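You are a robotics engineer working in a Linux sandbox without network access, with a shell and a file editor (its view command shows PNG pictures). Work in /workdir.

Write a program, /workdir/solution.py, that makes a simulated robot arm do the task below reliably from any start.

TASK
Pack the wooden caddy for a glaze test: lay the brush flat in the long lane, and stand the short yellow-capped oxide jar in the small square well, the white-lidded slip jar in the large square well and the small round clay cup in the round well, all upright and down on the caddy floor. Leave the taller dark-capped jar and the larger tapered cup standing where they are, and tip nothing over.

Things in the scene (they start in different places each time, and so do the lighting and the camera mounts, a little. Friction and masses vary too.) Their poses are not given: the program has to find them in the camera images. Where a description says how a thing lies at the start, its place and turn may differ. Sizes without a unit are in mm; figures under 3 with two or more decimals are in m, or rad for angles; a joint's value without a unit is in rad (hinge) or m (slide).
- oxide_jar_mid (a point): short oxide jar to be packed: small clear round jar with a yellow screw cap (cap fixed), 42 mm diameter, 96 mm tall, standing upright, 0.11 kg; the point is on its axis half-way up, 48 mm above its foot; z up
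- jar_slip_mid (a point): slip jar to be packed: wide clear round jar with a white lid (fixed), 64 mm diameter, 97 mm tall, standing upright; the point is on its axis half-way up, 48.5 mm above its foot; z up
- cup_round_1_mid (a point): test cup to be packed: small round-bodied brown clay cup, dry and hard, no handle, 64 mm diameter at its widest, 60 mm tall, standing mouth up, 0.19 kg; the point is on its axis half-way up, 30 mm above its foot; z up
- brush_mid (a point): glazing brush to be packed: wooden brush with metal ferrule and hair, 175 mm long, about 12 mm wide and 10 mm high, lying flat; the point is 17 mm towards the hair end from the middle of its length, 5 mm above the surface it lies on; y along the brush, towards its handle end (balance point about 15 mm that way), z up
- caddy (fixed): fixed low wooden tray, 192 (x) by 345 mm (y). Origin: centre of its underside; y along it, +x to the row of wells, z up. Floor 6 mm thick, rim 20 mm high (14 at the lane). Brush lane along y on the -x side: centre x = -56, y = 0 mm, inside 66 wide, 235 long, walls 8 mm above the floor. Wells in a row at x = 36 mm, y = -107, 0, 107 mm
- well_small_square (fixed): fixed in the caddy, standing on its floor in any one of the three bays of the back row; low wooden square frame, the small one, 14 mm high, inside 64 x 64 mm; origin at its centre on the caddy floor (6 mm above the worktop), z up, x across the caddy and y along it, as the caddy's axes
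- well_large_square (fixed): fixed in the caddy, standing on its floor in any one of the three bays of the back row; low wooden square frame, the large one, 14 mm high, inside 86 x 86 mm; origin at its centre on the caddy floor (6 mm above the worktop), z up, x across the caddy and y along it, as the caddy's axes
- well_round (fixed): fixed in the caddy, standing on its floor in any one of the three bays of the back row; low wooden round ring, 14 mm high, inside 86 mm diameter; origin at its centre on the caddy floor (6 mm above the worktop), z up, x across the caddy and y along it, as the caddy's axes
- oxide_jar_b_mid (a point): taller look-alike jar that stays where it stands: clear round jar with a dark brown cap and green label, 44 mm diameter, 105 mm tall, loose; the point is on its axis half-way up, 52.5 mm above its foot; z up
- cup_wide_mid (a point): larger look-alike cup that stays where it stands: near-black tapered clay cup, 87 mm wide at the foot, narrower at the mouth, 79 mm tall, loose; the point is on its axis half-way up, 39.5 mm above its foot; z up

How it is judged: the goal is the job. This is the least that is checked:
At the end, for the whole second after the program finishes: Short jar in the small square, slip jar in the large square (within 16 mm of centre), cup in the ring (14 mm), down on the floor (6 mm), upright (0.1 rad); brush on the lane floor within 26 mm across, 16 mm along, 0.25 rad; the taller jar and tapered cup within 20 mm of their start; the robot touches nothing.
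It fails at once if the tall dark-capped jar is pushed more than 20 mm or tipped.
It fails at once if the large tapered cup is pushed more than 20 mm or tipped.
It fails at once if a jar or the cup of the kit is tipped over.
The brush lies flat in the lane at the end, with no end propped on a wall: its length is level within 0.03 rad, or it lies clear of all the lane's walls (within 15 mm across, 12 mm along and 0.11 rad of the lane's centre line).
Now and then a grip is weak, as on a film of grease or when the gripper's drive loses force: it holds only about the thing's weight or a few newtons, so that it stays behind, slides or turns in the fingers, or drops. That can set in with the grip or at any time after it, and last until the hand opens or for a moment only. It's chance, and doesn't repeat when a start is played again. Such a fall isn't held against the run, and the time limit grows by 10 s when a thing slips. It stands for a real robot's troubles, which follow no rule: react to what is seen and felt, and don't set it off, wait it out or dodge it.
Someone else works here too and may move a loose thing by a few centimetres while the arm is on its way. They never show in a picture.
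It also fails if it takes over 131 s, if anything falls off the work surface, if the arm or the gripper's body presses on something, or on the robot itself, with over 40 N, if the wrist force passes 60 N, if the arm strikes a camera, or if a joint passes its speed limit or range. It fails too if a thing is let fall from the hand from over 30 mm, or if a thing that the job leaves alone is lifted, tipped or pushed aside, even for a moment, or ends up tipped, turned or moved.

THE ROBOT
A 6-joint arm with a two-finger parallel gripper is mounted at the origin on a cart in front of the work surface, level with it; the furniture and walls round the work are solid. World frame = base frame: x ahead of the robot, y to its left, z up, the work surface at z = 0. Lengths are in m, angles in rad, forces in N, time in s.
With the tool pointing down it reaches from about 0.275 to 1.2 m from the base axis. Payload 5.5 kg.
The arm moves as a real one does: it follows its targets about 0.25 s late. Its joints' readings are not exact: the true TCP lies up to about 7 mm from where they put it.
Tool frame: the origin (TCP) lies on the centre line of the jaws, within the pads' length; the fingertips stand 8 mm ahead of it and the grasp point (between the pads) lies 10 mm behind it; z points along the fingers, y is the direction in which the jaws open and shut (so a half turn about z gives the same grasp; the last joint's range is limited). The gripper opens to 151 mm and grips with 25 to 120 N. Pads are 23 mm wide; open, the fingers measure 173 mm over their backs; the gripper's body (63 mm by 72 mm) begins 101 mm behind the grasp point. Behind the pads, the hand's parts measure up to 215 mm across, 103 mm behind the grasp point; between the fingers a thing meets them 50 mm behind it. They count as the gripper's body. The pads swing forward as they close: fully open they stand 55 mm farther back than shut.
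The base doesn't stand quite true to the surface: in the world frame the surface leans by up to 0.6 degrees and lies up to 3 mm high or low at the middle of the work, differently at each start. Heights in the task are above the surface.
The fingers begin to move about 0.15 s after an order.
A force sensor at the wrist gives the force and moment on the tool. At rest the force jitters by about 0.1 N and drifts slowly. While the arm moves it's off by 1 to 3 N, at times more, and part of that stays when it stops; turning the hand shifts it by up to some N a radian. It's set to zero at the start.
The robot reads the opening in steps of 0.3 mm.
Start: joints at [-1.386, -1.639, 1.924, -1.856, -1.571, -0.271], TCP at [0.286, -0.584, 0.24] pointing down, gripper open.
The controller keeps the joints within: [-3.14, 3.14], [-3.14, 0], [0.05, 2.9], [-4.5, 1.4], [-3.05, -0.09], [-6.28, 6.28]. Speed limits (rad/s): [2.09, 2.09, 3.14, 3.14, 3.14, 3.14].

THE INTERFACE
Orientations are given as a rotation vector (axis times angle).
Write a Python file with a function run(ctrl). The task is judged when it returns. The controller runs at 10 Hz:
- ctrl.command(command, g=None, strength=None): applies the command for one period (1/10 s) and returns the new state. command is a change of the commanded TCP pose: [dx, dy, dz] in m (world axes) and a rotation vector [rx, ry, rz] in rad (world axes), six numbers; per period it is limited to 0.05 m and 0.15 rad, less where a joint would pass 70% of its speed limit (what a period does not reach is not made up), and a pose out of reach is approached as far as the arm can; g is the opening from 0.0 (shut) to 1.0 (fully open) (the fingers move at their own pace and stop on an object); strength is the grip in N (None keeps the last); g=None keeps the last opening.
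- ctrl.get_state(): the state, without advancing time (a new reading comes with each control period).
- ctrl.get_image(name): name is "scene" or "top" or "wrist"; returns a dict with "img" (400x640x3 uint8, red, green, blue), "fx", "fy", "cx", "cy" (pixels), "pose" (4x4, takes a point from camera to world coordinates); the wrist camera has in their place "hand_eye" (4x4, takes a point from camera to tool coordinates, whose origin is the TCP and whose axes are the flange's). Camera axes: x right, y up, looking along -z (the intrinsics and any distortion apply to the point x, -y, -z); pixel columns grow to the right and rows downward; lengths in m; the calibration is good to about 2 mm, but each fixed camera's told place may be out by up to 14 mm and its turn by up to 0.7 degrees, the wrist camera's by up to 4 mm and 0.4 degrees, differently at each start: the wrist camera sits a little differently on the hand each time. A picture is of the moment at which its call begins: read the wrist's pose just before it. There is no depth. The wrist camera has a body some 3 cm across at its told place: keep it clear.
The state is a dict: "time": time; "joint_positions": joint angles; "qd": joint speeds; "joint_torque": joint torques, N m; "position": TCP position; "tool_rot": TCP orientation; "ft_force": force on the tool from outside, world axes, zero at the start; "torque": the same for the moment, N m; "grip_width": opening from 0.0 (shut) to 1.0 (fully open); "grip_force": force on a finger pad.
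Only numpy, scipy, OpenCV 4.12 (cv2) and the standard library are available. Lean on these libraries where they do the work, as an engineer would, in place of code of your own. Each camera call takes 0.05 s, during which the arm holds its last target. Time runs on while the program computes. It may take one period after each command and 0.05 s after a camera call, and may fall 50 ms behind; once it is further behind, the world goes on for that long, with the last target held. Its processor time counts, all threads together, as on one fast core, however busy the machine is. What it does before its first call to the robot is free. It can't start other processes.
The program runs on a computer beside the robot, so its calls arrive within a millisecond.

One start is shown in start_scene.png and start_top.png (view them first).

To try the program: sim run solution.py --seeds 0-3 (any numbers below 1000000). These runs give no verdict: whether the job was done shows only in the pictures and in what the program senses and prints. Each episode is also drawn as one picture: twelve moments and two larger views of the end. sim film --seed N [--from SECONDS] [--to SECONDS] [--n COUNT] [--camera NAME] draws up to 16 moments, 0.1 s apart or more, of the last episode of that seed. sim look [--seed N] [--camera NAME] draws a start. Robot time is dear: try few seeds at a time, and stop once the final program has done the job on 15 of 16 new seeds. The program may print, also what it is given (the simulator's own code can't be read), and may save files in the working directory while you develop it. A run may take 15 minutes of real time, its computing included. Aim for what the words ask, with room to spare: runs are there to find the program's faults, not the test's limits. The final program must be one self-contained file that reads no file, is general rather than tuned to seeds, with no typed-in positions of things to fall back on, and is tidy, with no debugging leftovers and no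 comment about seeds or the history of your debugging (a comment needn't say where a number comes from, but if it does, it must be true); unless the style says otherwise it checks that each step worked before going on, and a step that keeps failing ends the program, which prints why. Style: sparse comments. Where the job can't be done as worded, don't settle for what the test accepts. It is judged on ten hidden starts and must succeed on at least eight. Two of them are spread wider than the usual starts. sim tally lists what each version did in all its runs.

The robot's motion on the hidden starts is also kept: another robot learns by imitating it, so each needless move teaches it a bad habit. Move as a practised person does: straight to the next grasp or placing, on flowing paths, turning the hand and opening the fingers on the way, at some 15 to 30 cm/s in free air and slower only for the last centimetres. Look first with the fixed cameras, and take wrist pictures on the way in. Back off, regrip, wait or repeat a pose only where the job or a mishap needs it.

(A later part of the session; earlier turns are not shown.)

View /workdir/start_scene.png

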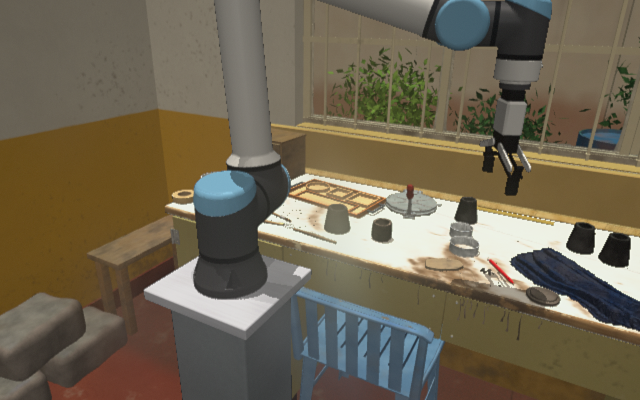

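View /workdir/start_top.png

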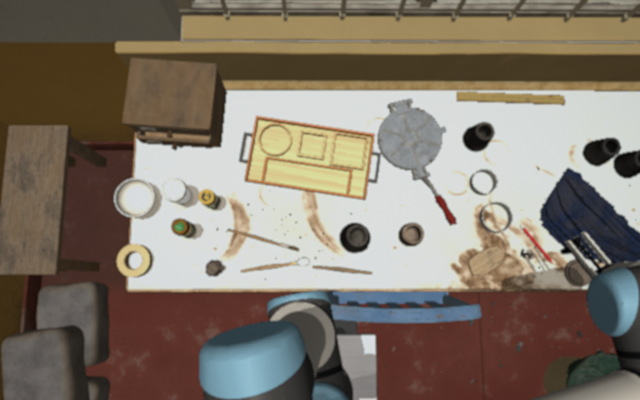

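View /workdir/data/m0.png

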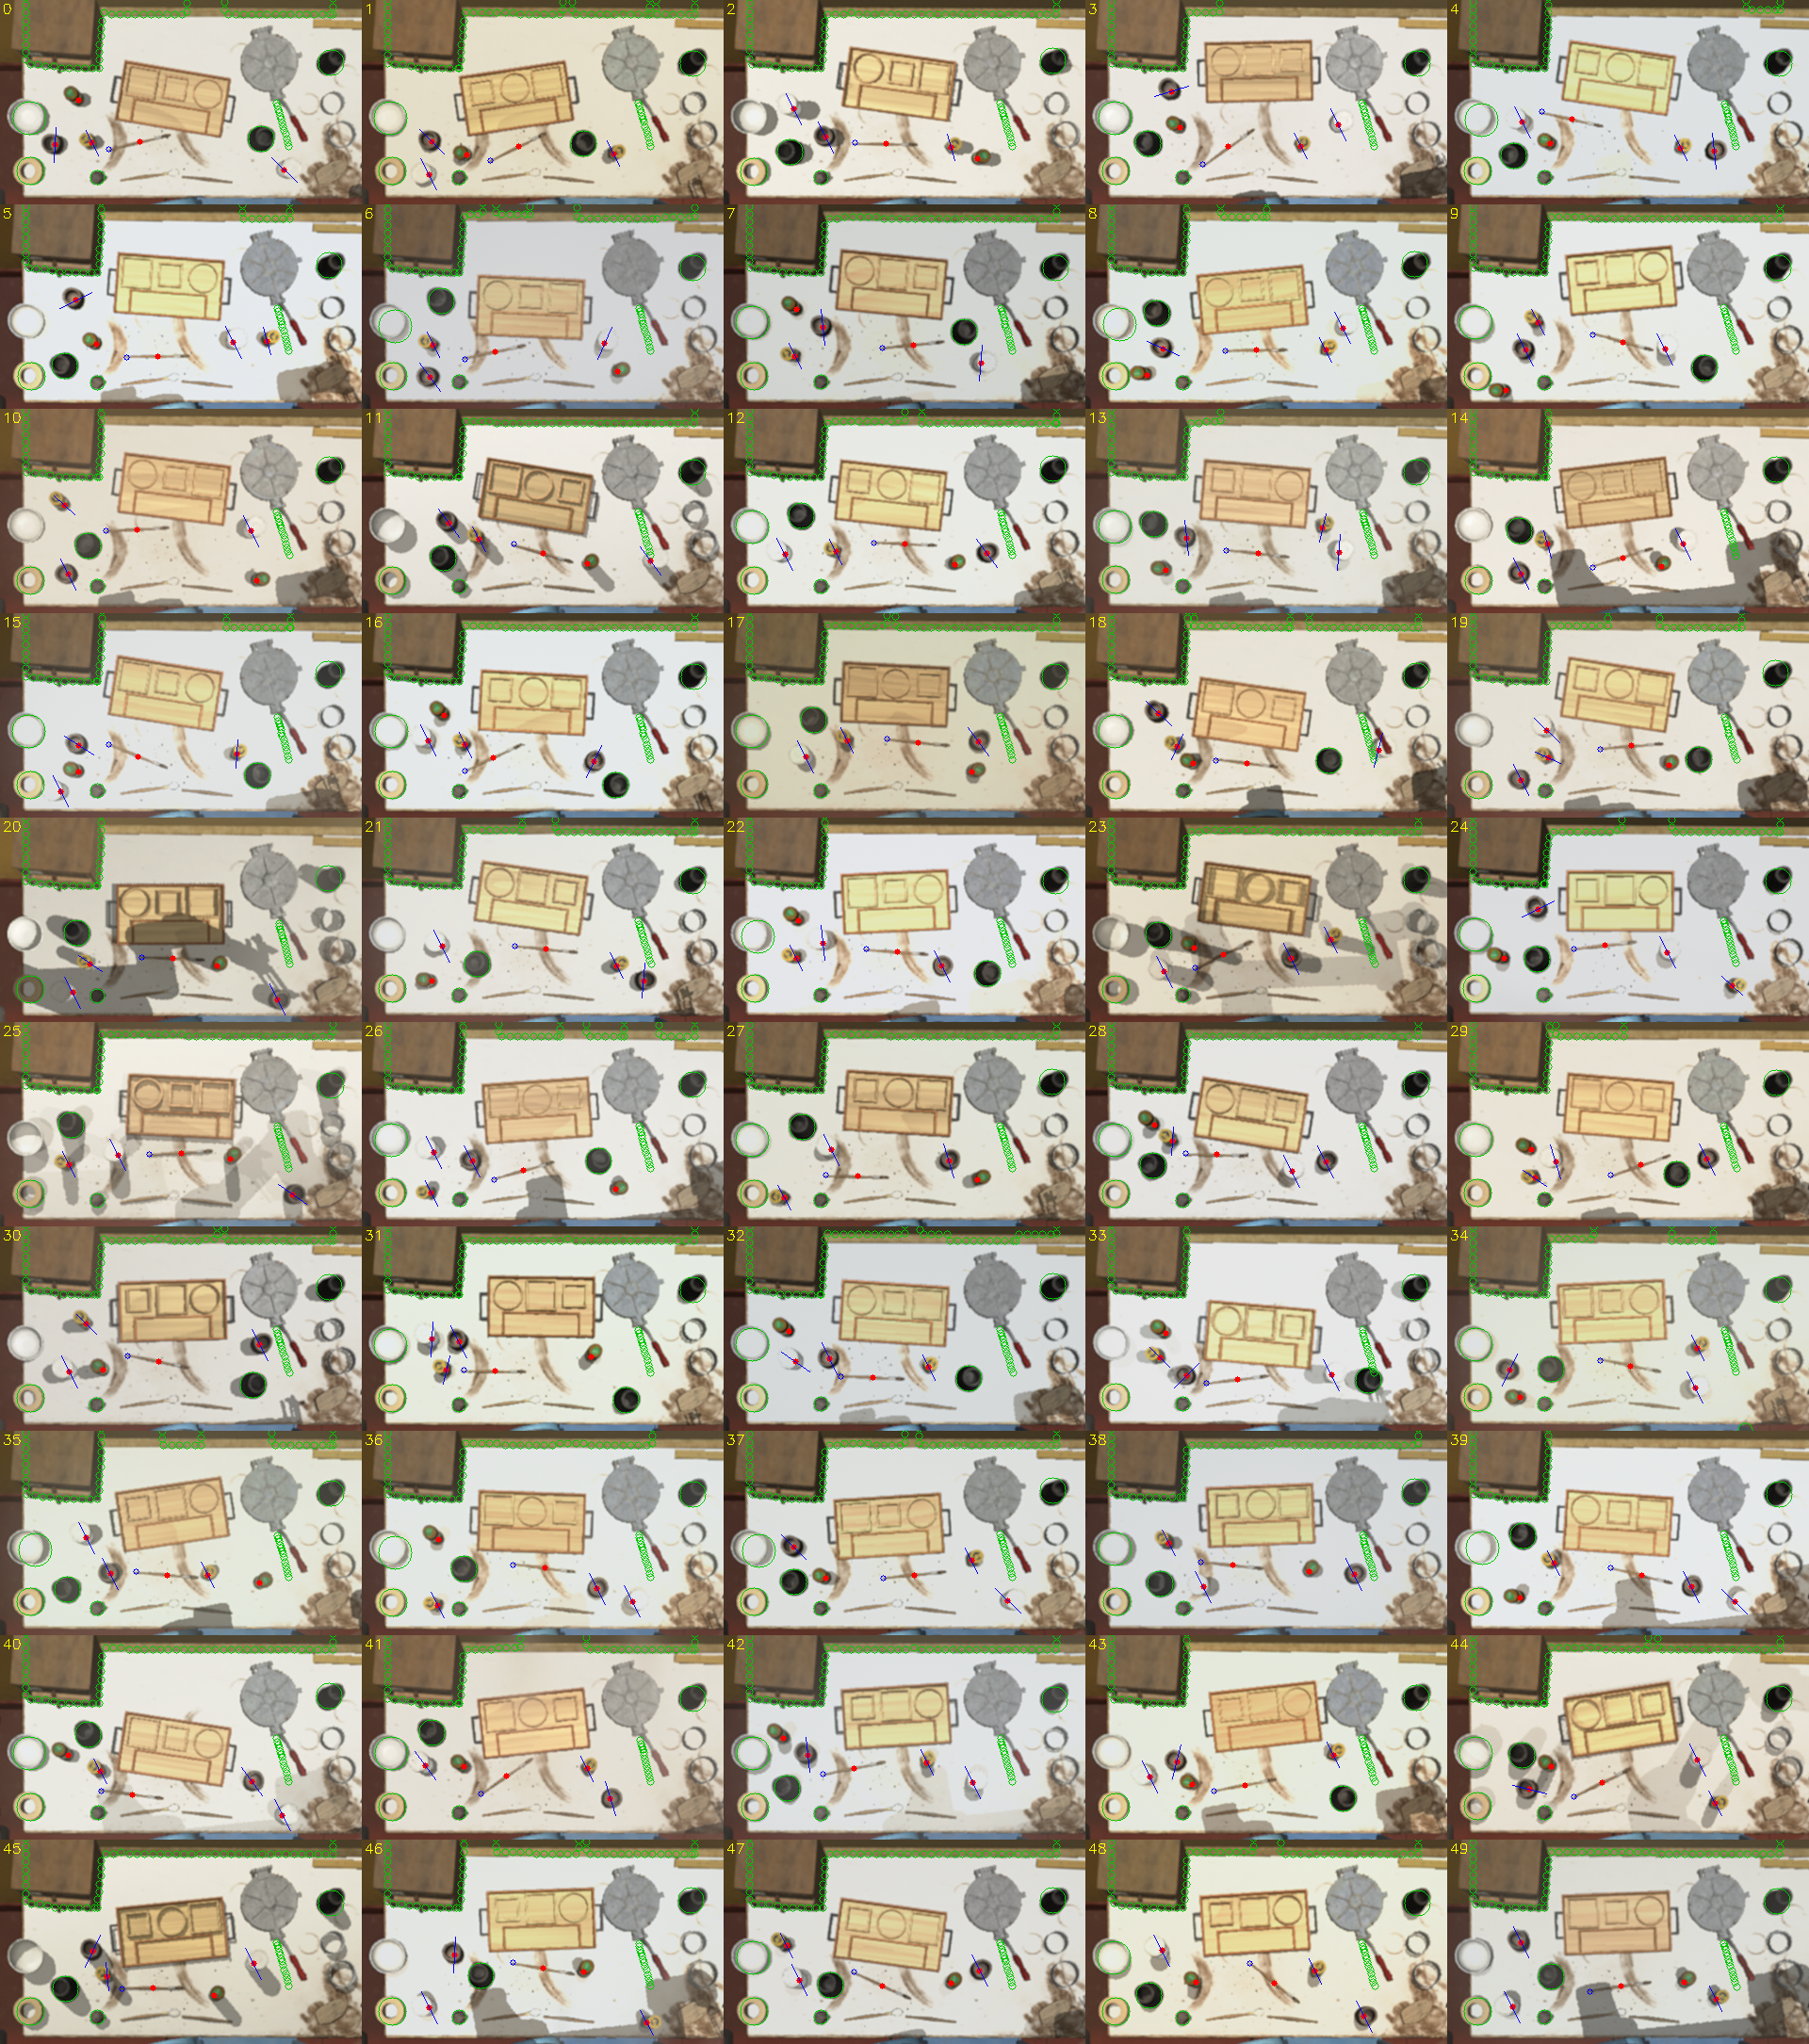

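```bash
cd /workdir; cat > dev/tail.py <<'E'


import pickle as _pk, time as _tm
_run=run
class _Log:
    def __init__(s,c): s.c=c;s.st=[];s.im=[];s.ev=[];s.last=None
    def get_state(s): s.last=s.c.get_state();return s.last
    def command(s,cmd,g=None,strength=None):
        s.last=s.c.command(cmd,g=g,strength=strength);s.st.append((np.array(cmd),g,s.last));return s.last
    def get_image(s,n):
        im=s.c.get_image(n);s.im.append((n,s.last,im));return im
def run(ctrl):
    L=_Log(ctrl);P=[]
    def wrapm(cls,n,show):
        f=getattr(cls,n)
        def g(self,*a,**k):
            if cls is Packer and not P: P.append(self)
            r=f(self,*a,**k);show(self,a,r);return r
        setattr(cls,n,g)
    def say(*a): print('%.1f'%L.last['time'],*a)
    mm=lambda x:np.round(np.array(x)*1000,1)
    wrapm(Packer,'reach_for',lambda s,a,r:say('reach',a[0],r,mm(s.arm.position),np.degrees(s.arm.pose[3:]).round(),'lvl',mm(s.caddy.level)))
    wrapm(Packer,'close_on',lambda s,a,r:say('  closed',r,mm(s.arm.width),round(L.last['grip_force'],1)))
    def sc(s,a,r):
        F=[st['ft_force'][2] for _,_,st in L.st[-9:]]
        say('  carry',r,'lvl',mm(s.caddy.level),'Fz',np.round(F,0),'slides',[None if e[2] is None else round(e[2]*1000,1) for e in L.ev if e[1]=='slide' and e[3]==a[0]][-16:])
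    wrapm(Packer,'carry',sc)
    wrapm(Packer,'slide_in_hand',lambda s,a,r:L.ev.append((L.last['time'],'slide',None if r is None else float(r),a[1],a[2])))
    wrapm(Packer,'look',lambda s,a,r:L.ev.append((L.last['time'],'look',{n:(t.xy.copy(),t.angle,t.sighted) for n,t in s.things.items()},a[0],(s.caddy.xy.copy(),s.caddy.angle,s.caddy.level))))
    f=Arm.recoil
    def rec(self,away):
        p=P[0];say('  stop z',mm(self.position[2]),'push',self.push().round(1),'gap',mm(__import__('sys')._getframe(1).f_locals.get('gap',0)));f(self,away)
    Arm.recoil=rec
    try:
        _run(L)
        p=P[0];print('final',{n:(mm((p.things[n].xy-p.caddy.place_for(n))@turn(p.caddy.angle)).tolist(),round(p.things[n].sighted,1)) for n in KIT})
    finally:
        k=int(L.im[1][2]['img'].sum()%99991);print('log',k)
        _pk.dump({'st':L.st,'im':L.im,'ev':L.ev,'he':P[0].hand_eye if P else None},open('/workdir/data/run_%d.pkl'%k,'wb'))
E
cat > dev/go.sh <<'E'
#!/bin/bash
cd /workdir; cat solution.py dev/tail.py > dev/logged.py; sim run dev/logged.py --seeds $1 $2
E
chmod +x dev/go.sh; dev/go.sh 0,3 --film
```

```text
seed 0: stopped at 34.46 s: the program stopped with an error, or used up its computing time (34.46 s, 0.46 s of it while the program computed)
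  peaks (forces smoothed over 0.04 s; joint_speed as a share of its limit): {'wrist_N': 15.82, 'joint_speed': 0.34}
  printed:
    Traceback (most recent call last):
      File "/workdir/dev/logged.py", line 1019, in run
        _pk.dump({'st':L.st,'im':L.im,'ev':L.ev,'he':P[0].hand_eye if P else None},open('/workdir/data/run_%d.pkl'%k,'wb'))
        ~~~~~~~~^^^^^^^^^^^^^^^^^^^^^^^^^^^^^^^^^^^^^^^^^^^^^^^^^^^^^^^^^^^^^^^^^^^^^^^^^^^^^^^^^^^^^^^^^^^^^^^^^^^^^^^^^^^
    OSError: [Errno 27] File too large
    5.1 reach brush True [443.8 158.5  19. ] [-76.   0.] lvl 8.1
    5.6   closed True 6.1 29.7
    8.3   stop z 24.6 push [-3.   0.4 10.2] gap 1.1
    8.7   carry True lvl 7.2 Fz [-0. -0. -0. -0. 10. 16.  6.  0. -0.] slides []
    11.5 reach cup True [439.  418.9  36.4] [-100.    0.] lvl 7.9
    12.0   closed True 61.5 31.1
    16.0   stop z 36.0 push [-2.3  1.5  8. ] gap 1.8
    16.4   carry True lvl 4.1 Fz [-2. -3. -2. -3.  6. 10.  1.  0.  0.] slides [2.1, 2.0, 1.9, 2.0, 2.0, 2.0, 1.9, 2.0, 2.1, 2.0, 2.1]
    19.5 reach oxide jar True [445.9 301.3  77.1] [-100.    0.] lvl 8.0
    20.0   closed True 44.4 30.6
    23.1   stop z 78.7 push [-2.9  0.3 12.9] gap 3.8
    23.5   carry True lvl 3.9 Fz [-1. -1. -1. -1. 12. 16.  6.  0.  0.] slides [1.4, 1.1, 1.4, 1.4, 1.4, 1.3, 24.3, 0.5, 0.6]
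    27.1 reach slip jar True [ 360.3 -322.4   70.2] [-150.    0.] lvl 1.8
    27.6   closed True 62.3 30.9
    32.7   stop z 75.0 push [-1.2 -0.3  5.7] gap 0.1
    33.1   carry True lvl 5.9 Fz [-4. -3. -4. -3.  2.  6.  1.  1.  1.] slides [0.0, 0.0, 0.0, 0.3, -0.2, 0.4, 1.6, 0.8, 0.6, 0.4, -0.0, -0.2, -0.3, -0.0, 0.0]
    the caddy is packed
    final {'brush': ([-0.2, 2.4], 9.6), 'cup': ([1.2, 1.9], 34.3), 'oxide jar': ([1.2, 3.6], 34.3), 'slip jar': ([-1.2, -1.2], 34.3)}
    log 53629
seed 3: stopped at 39.06 s: the program stopped with an error, or used up its computing time (39.06 s, 0.46 s of it while the program computed)
  peaks (forces smoothed over 0.04 s; joint_speed as a share of its limit): {'wrist_N': 20.51, 'joint_speed': 0.38}; upsets: ['oxide_jar was moved 25 mm at 2.0 s']
  printed:
    Traceback (most recent call last):
      File "/workdir/dev/logged.py", line 1019, in run
        _pk.dump({'st':L.st,'im':L.im,'ev':L.ev,'he':P[0].hand_eye if P else None},open('/workdir/data/run_%d.pkl'%k,'wb'))
        ~~~~~~~~^^^^^^^^^^^^^^^^^^^^^^^^^^^^^^^^^^^^^^^^^^^^^^^^^^^^^^^^^^^^^^^^^^^^^^^^^^^^^^^^^^^^^^^^^^^^^^^^^^^^^^^^^^^
    OSError: [Errno 27] File too large
    5.0 reach brush True [422.8 144.2  10.8] [-53.   0.] lvl 0.0
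    5.5   closed True 6.7 30.2
    9.1   stop z 19.1 push [-5.   1.2 13.8] gap -1.8
    9.5   carry True lvl 4.6 Fz [-1. -1. -1.  1. 13. 18.  8. -0. -0.] slides []
    12.7 reach cup True [609.9 319.2  32. ] [-168.    0.] lvl 4.4
    13.2   closed True 60.6 31.0
    17.2   stop z 36.0 push [-1.6  0.4  5.9] gap 2.3
    17.6   carry True lvl 3.7 Fz [-3. -3. -2. -2.  3.  7.  1. -0. -0.] slides [1.8, 1.7, 1.2, 2.1, 2.1, 1.9, 1.9, 2.0, 2.1, 1.9, 1.9, 1.9]
    20.4 reach oxide jar True [422.2 -77.2  72.4] [-168.    0.] lvl 2.7
    20.9   closed True 40.8 29.7
    23.4   stop z 78.8 push [-3.8  0.7 16.5] gap 6.0
    23.8   carry True lvl 1.8 Fz [-1. -2. -2. -1. 15. 21. 11. -0. -1.] slides [1.4, 1.4, 1.4, 18.2, 18.3, 1.3, 1.7]
    23.9   stop z 79.2 push [  3.1  -0.2 -11.4] gap 0
    24.0 reach slip jar False [712.4 -69.9  81.1] [-168.    0.] lvl 1.8
    the slip jar is not where it was expected
    28.4 reach slip jar True [ 504.8 -220.9   65.3] [-118.    0.] lvl -1.1
    28.9   closed True 62.6 31.1
    29.7   carry False lvl -1.1 Fz [-1.  8.  9. -1. -6. -4. -3. -4. -2.] slides [0.7, 8.5, 34.9]
    the slip jar slipped from the hand
    33.5 reach slip jar True [ 512.4 -213.3   65.7] [-118.    0.] lvl -1.1
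    34.0   closed True 62.6 30.9
    37.3   stop z 72.1 push [-1.4  0.2  7.8] gap 1.2
    37.7   carry True lvl 1.8 Fz [-4. -4. -4. -4.  3.  7.  1.  0. -0.] slides [0.7, 8.5, 34.9, 2.4, 2.4, 2.8, 2.7, 3.0, 2.3, 2.6, 2.5]
    the caddy is packed
    final {'brush': ([-0.8, -0.1], 11.4), 'cup': ([-0.7, -0.5], 18.3), 'oxide jar': ([1.8, -0.8], 38.9), 'slip jar': ([0.1, -1.1], 38.9)}
    log 22852
seed 0 drawn, picture: /workdir/pics/film_12_0.png
seed 3 drawn, picture: /workdir/pics/film_12_3.png
2 run
```

View /workdir/pics/film_12_3.png

```bash
cd /workdir; ls -la data/run*; ulimit -f; sim film --seed 3 --from 28.2 --to 30.4 --n 12 --camera scene;  sim film --seed 3 --from 28.2 --to 30.4 --n 12 --camera wrist; sim film --seed 3 --from 20.0 --to 24 --n 12 --camera wrist; sim tally
```

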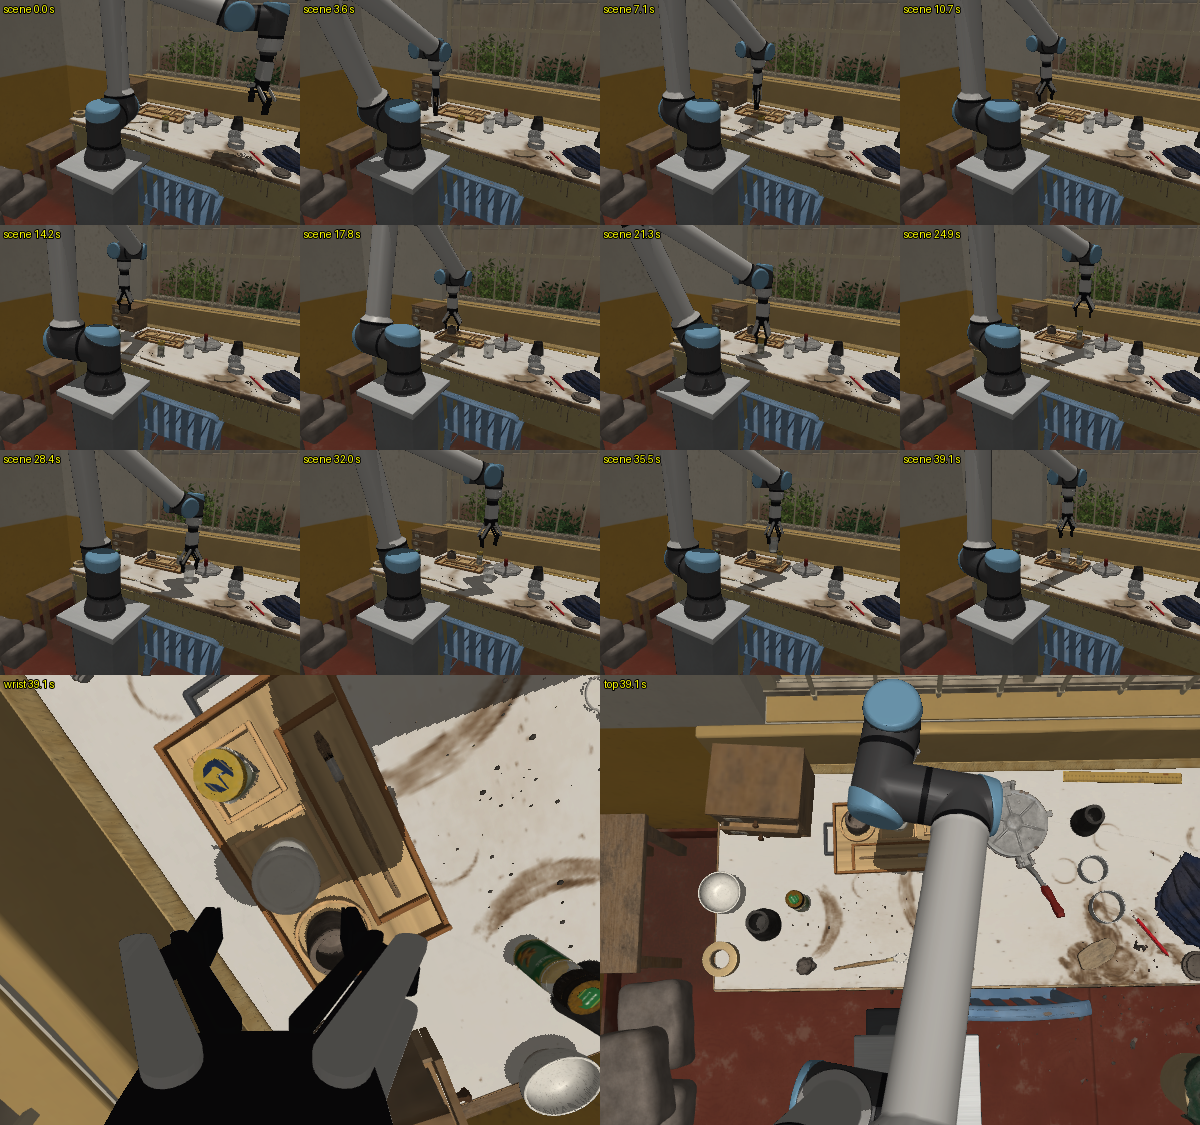

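```text
-rw-r--r-- 1 agent agent 67108864 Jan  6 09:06 data/run_22852.pkl
-rw-r--r-- 1 agent agent 67108864 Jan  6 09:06 data/run_53629.pkl
unlimited
picture: /workdir/pics/part_0_3.png
picture: /workdir/pics/part_1_3.png
picture: /workdir/pics/part_2_3.png
version 1, dev/cap.py: 2 runs, on seeds 0-1; peak wrist force 0 N, highest fall 0 mm, largest shift of a thing to be left alone 0 mm
version 2, dev/fly.py: 4 runs, on seeds 0,18,20,23; peak wrist force 1 N, highest fall 0 mm, largest shift of a thing to be left alone 0 mm
version 3, dev/touch.py: 4 runs, on seeds 8,20,45,71; peak wrist force 62 N, highest fall 0 mm, largest shift of a thing to be left alone 0 mm
version 4, dev/logged.py: 2 runs, on seeds 0,3; peak wrist force 20 N, highest fall 0 mm, largest shift of a thing to be left alone 0 mm
The program as it stands hasn't run.
```

View /workdir/pics/part_1_3.png

View /workdir/pics/part_2_3.png

View /workdir/pics/part_0_3.png

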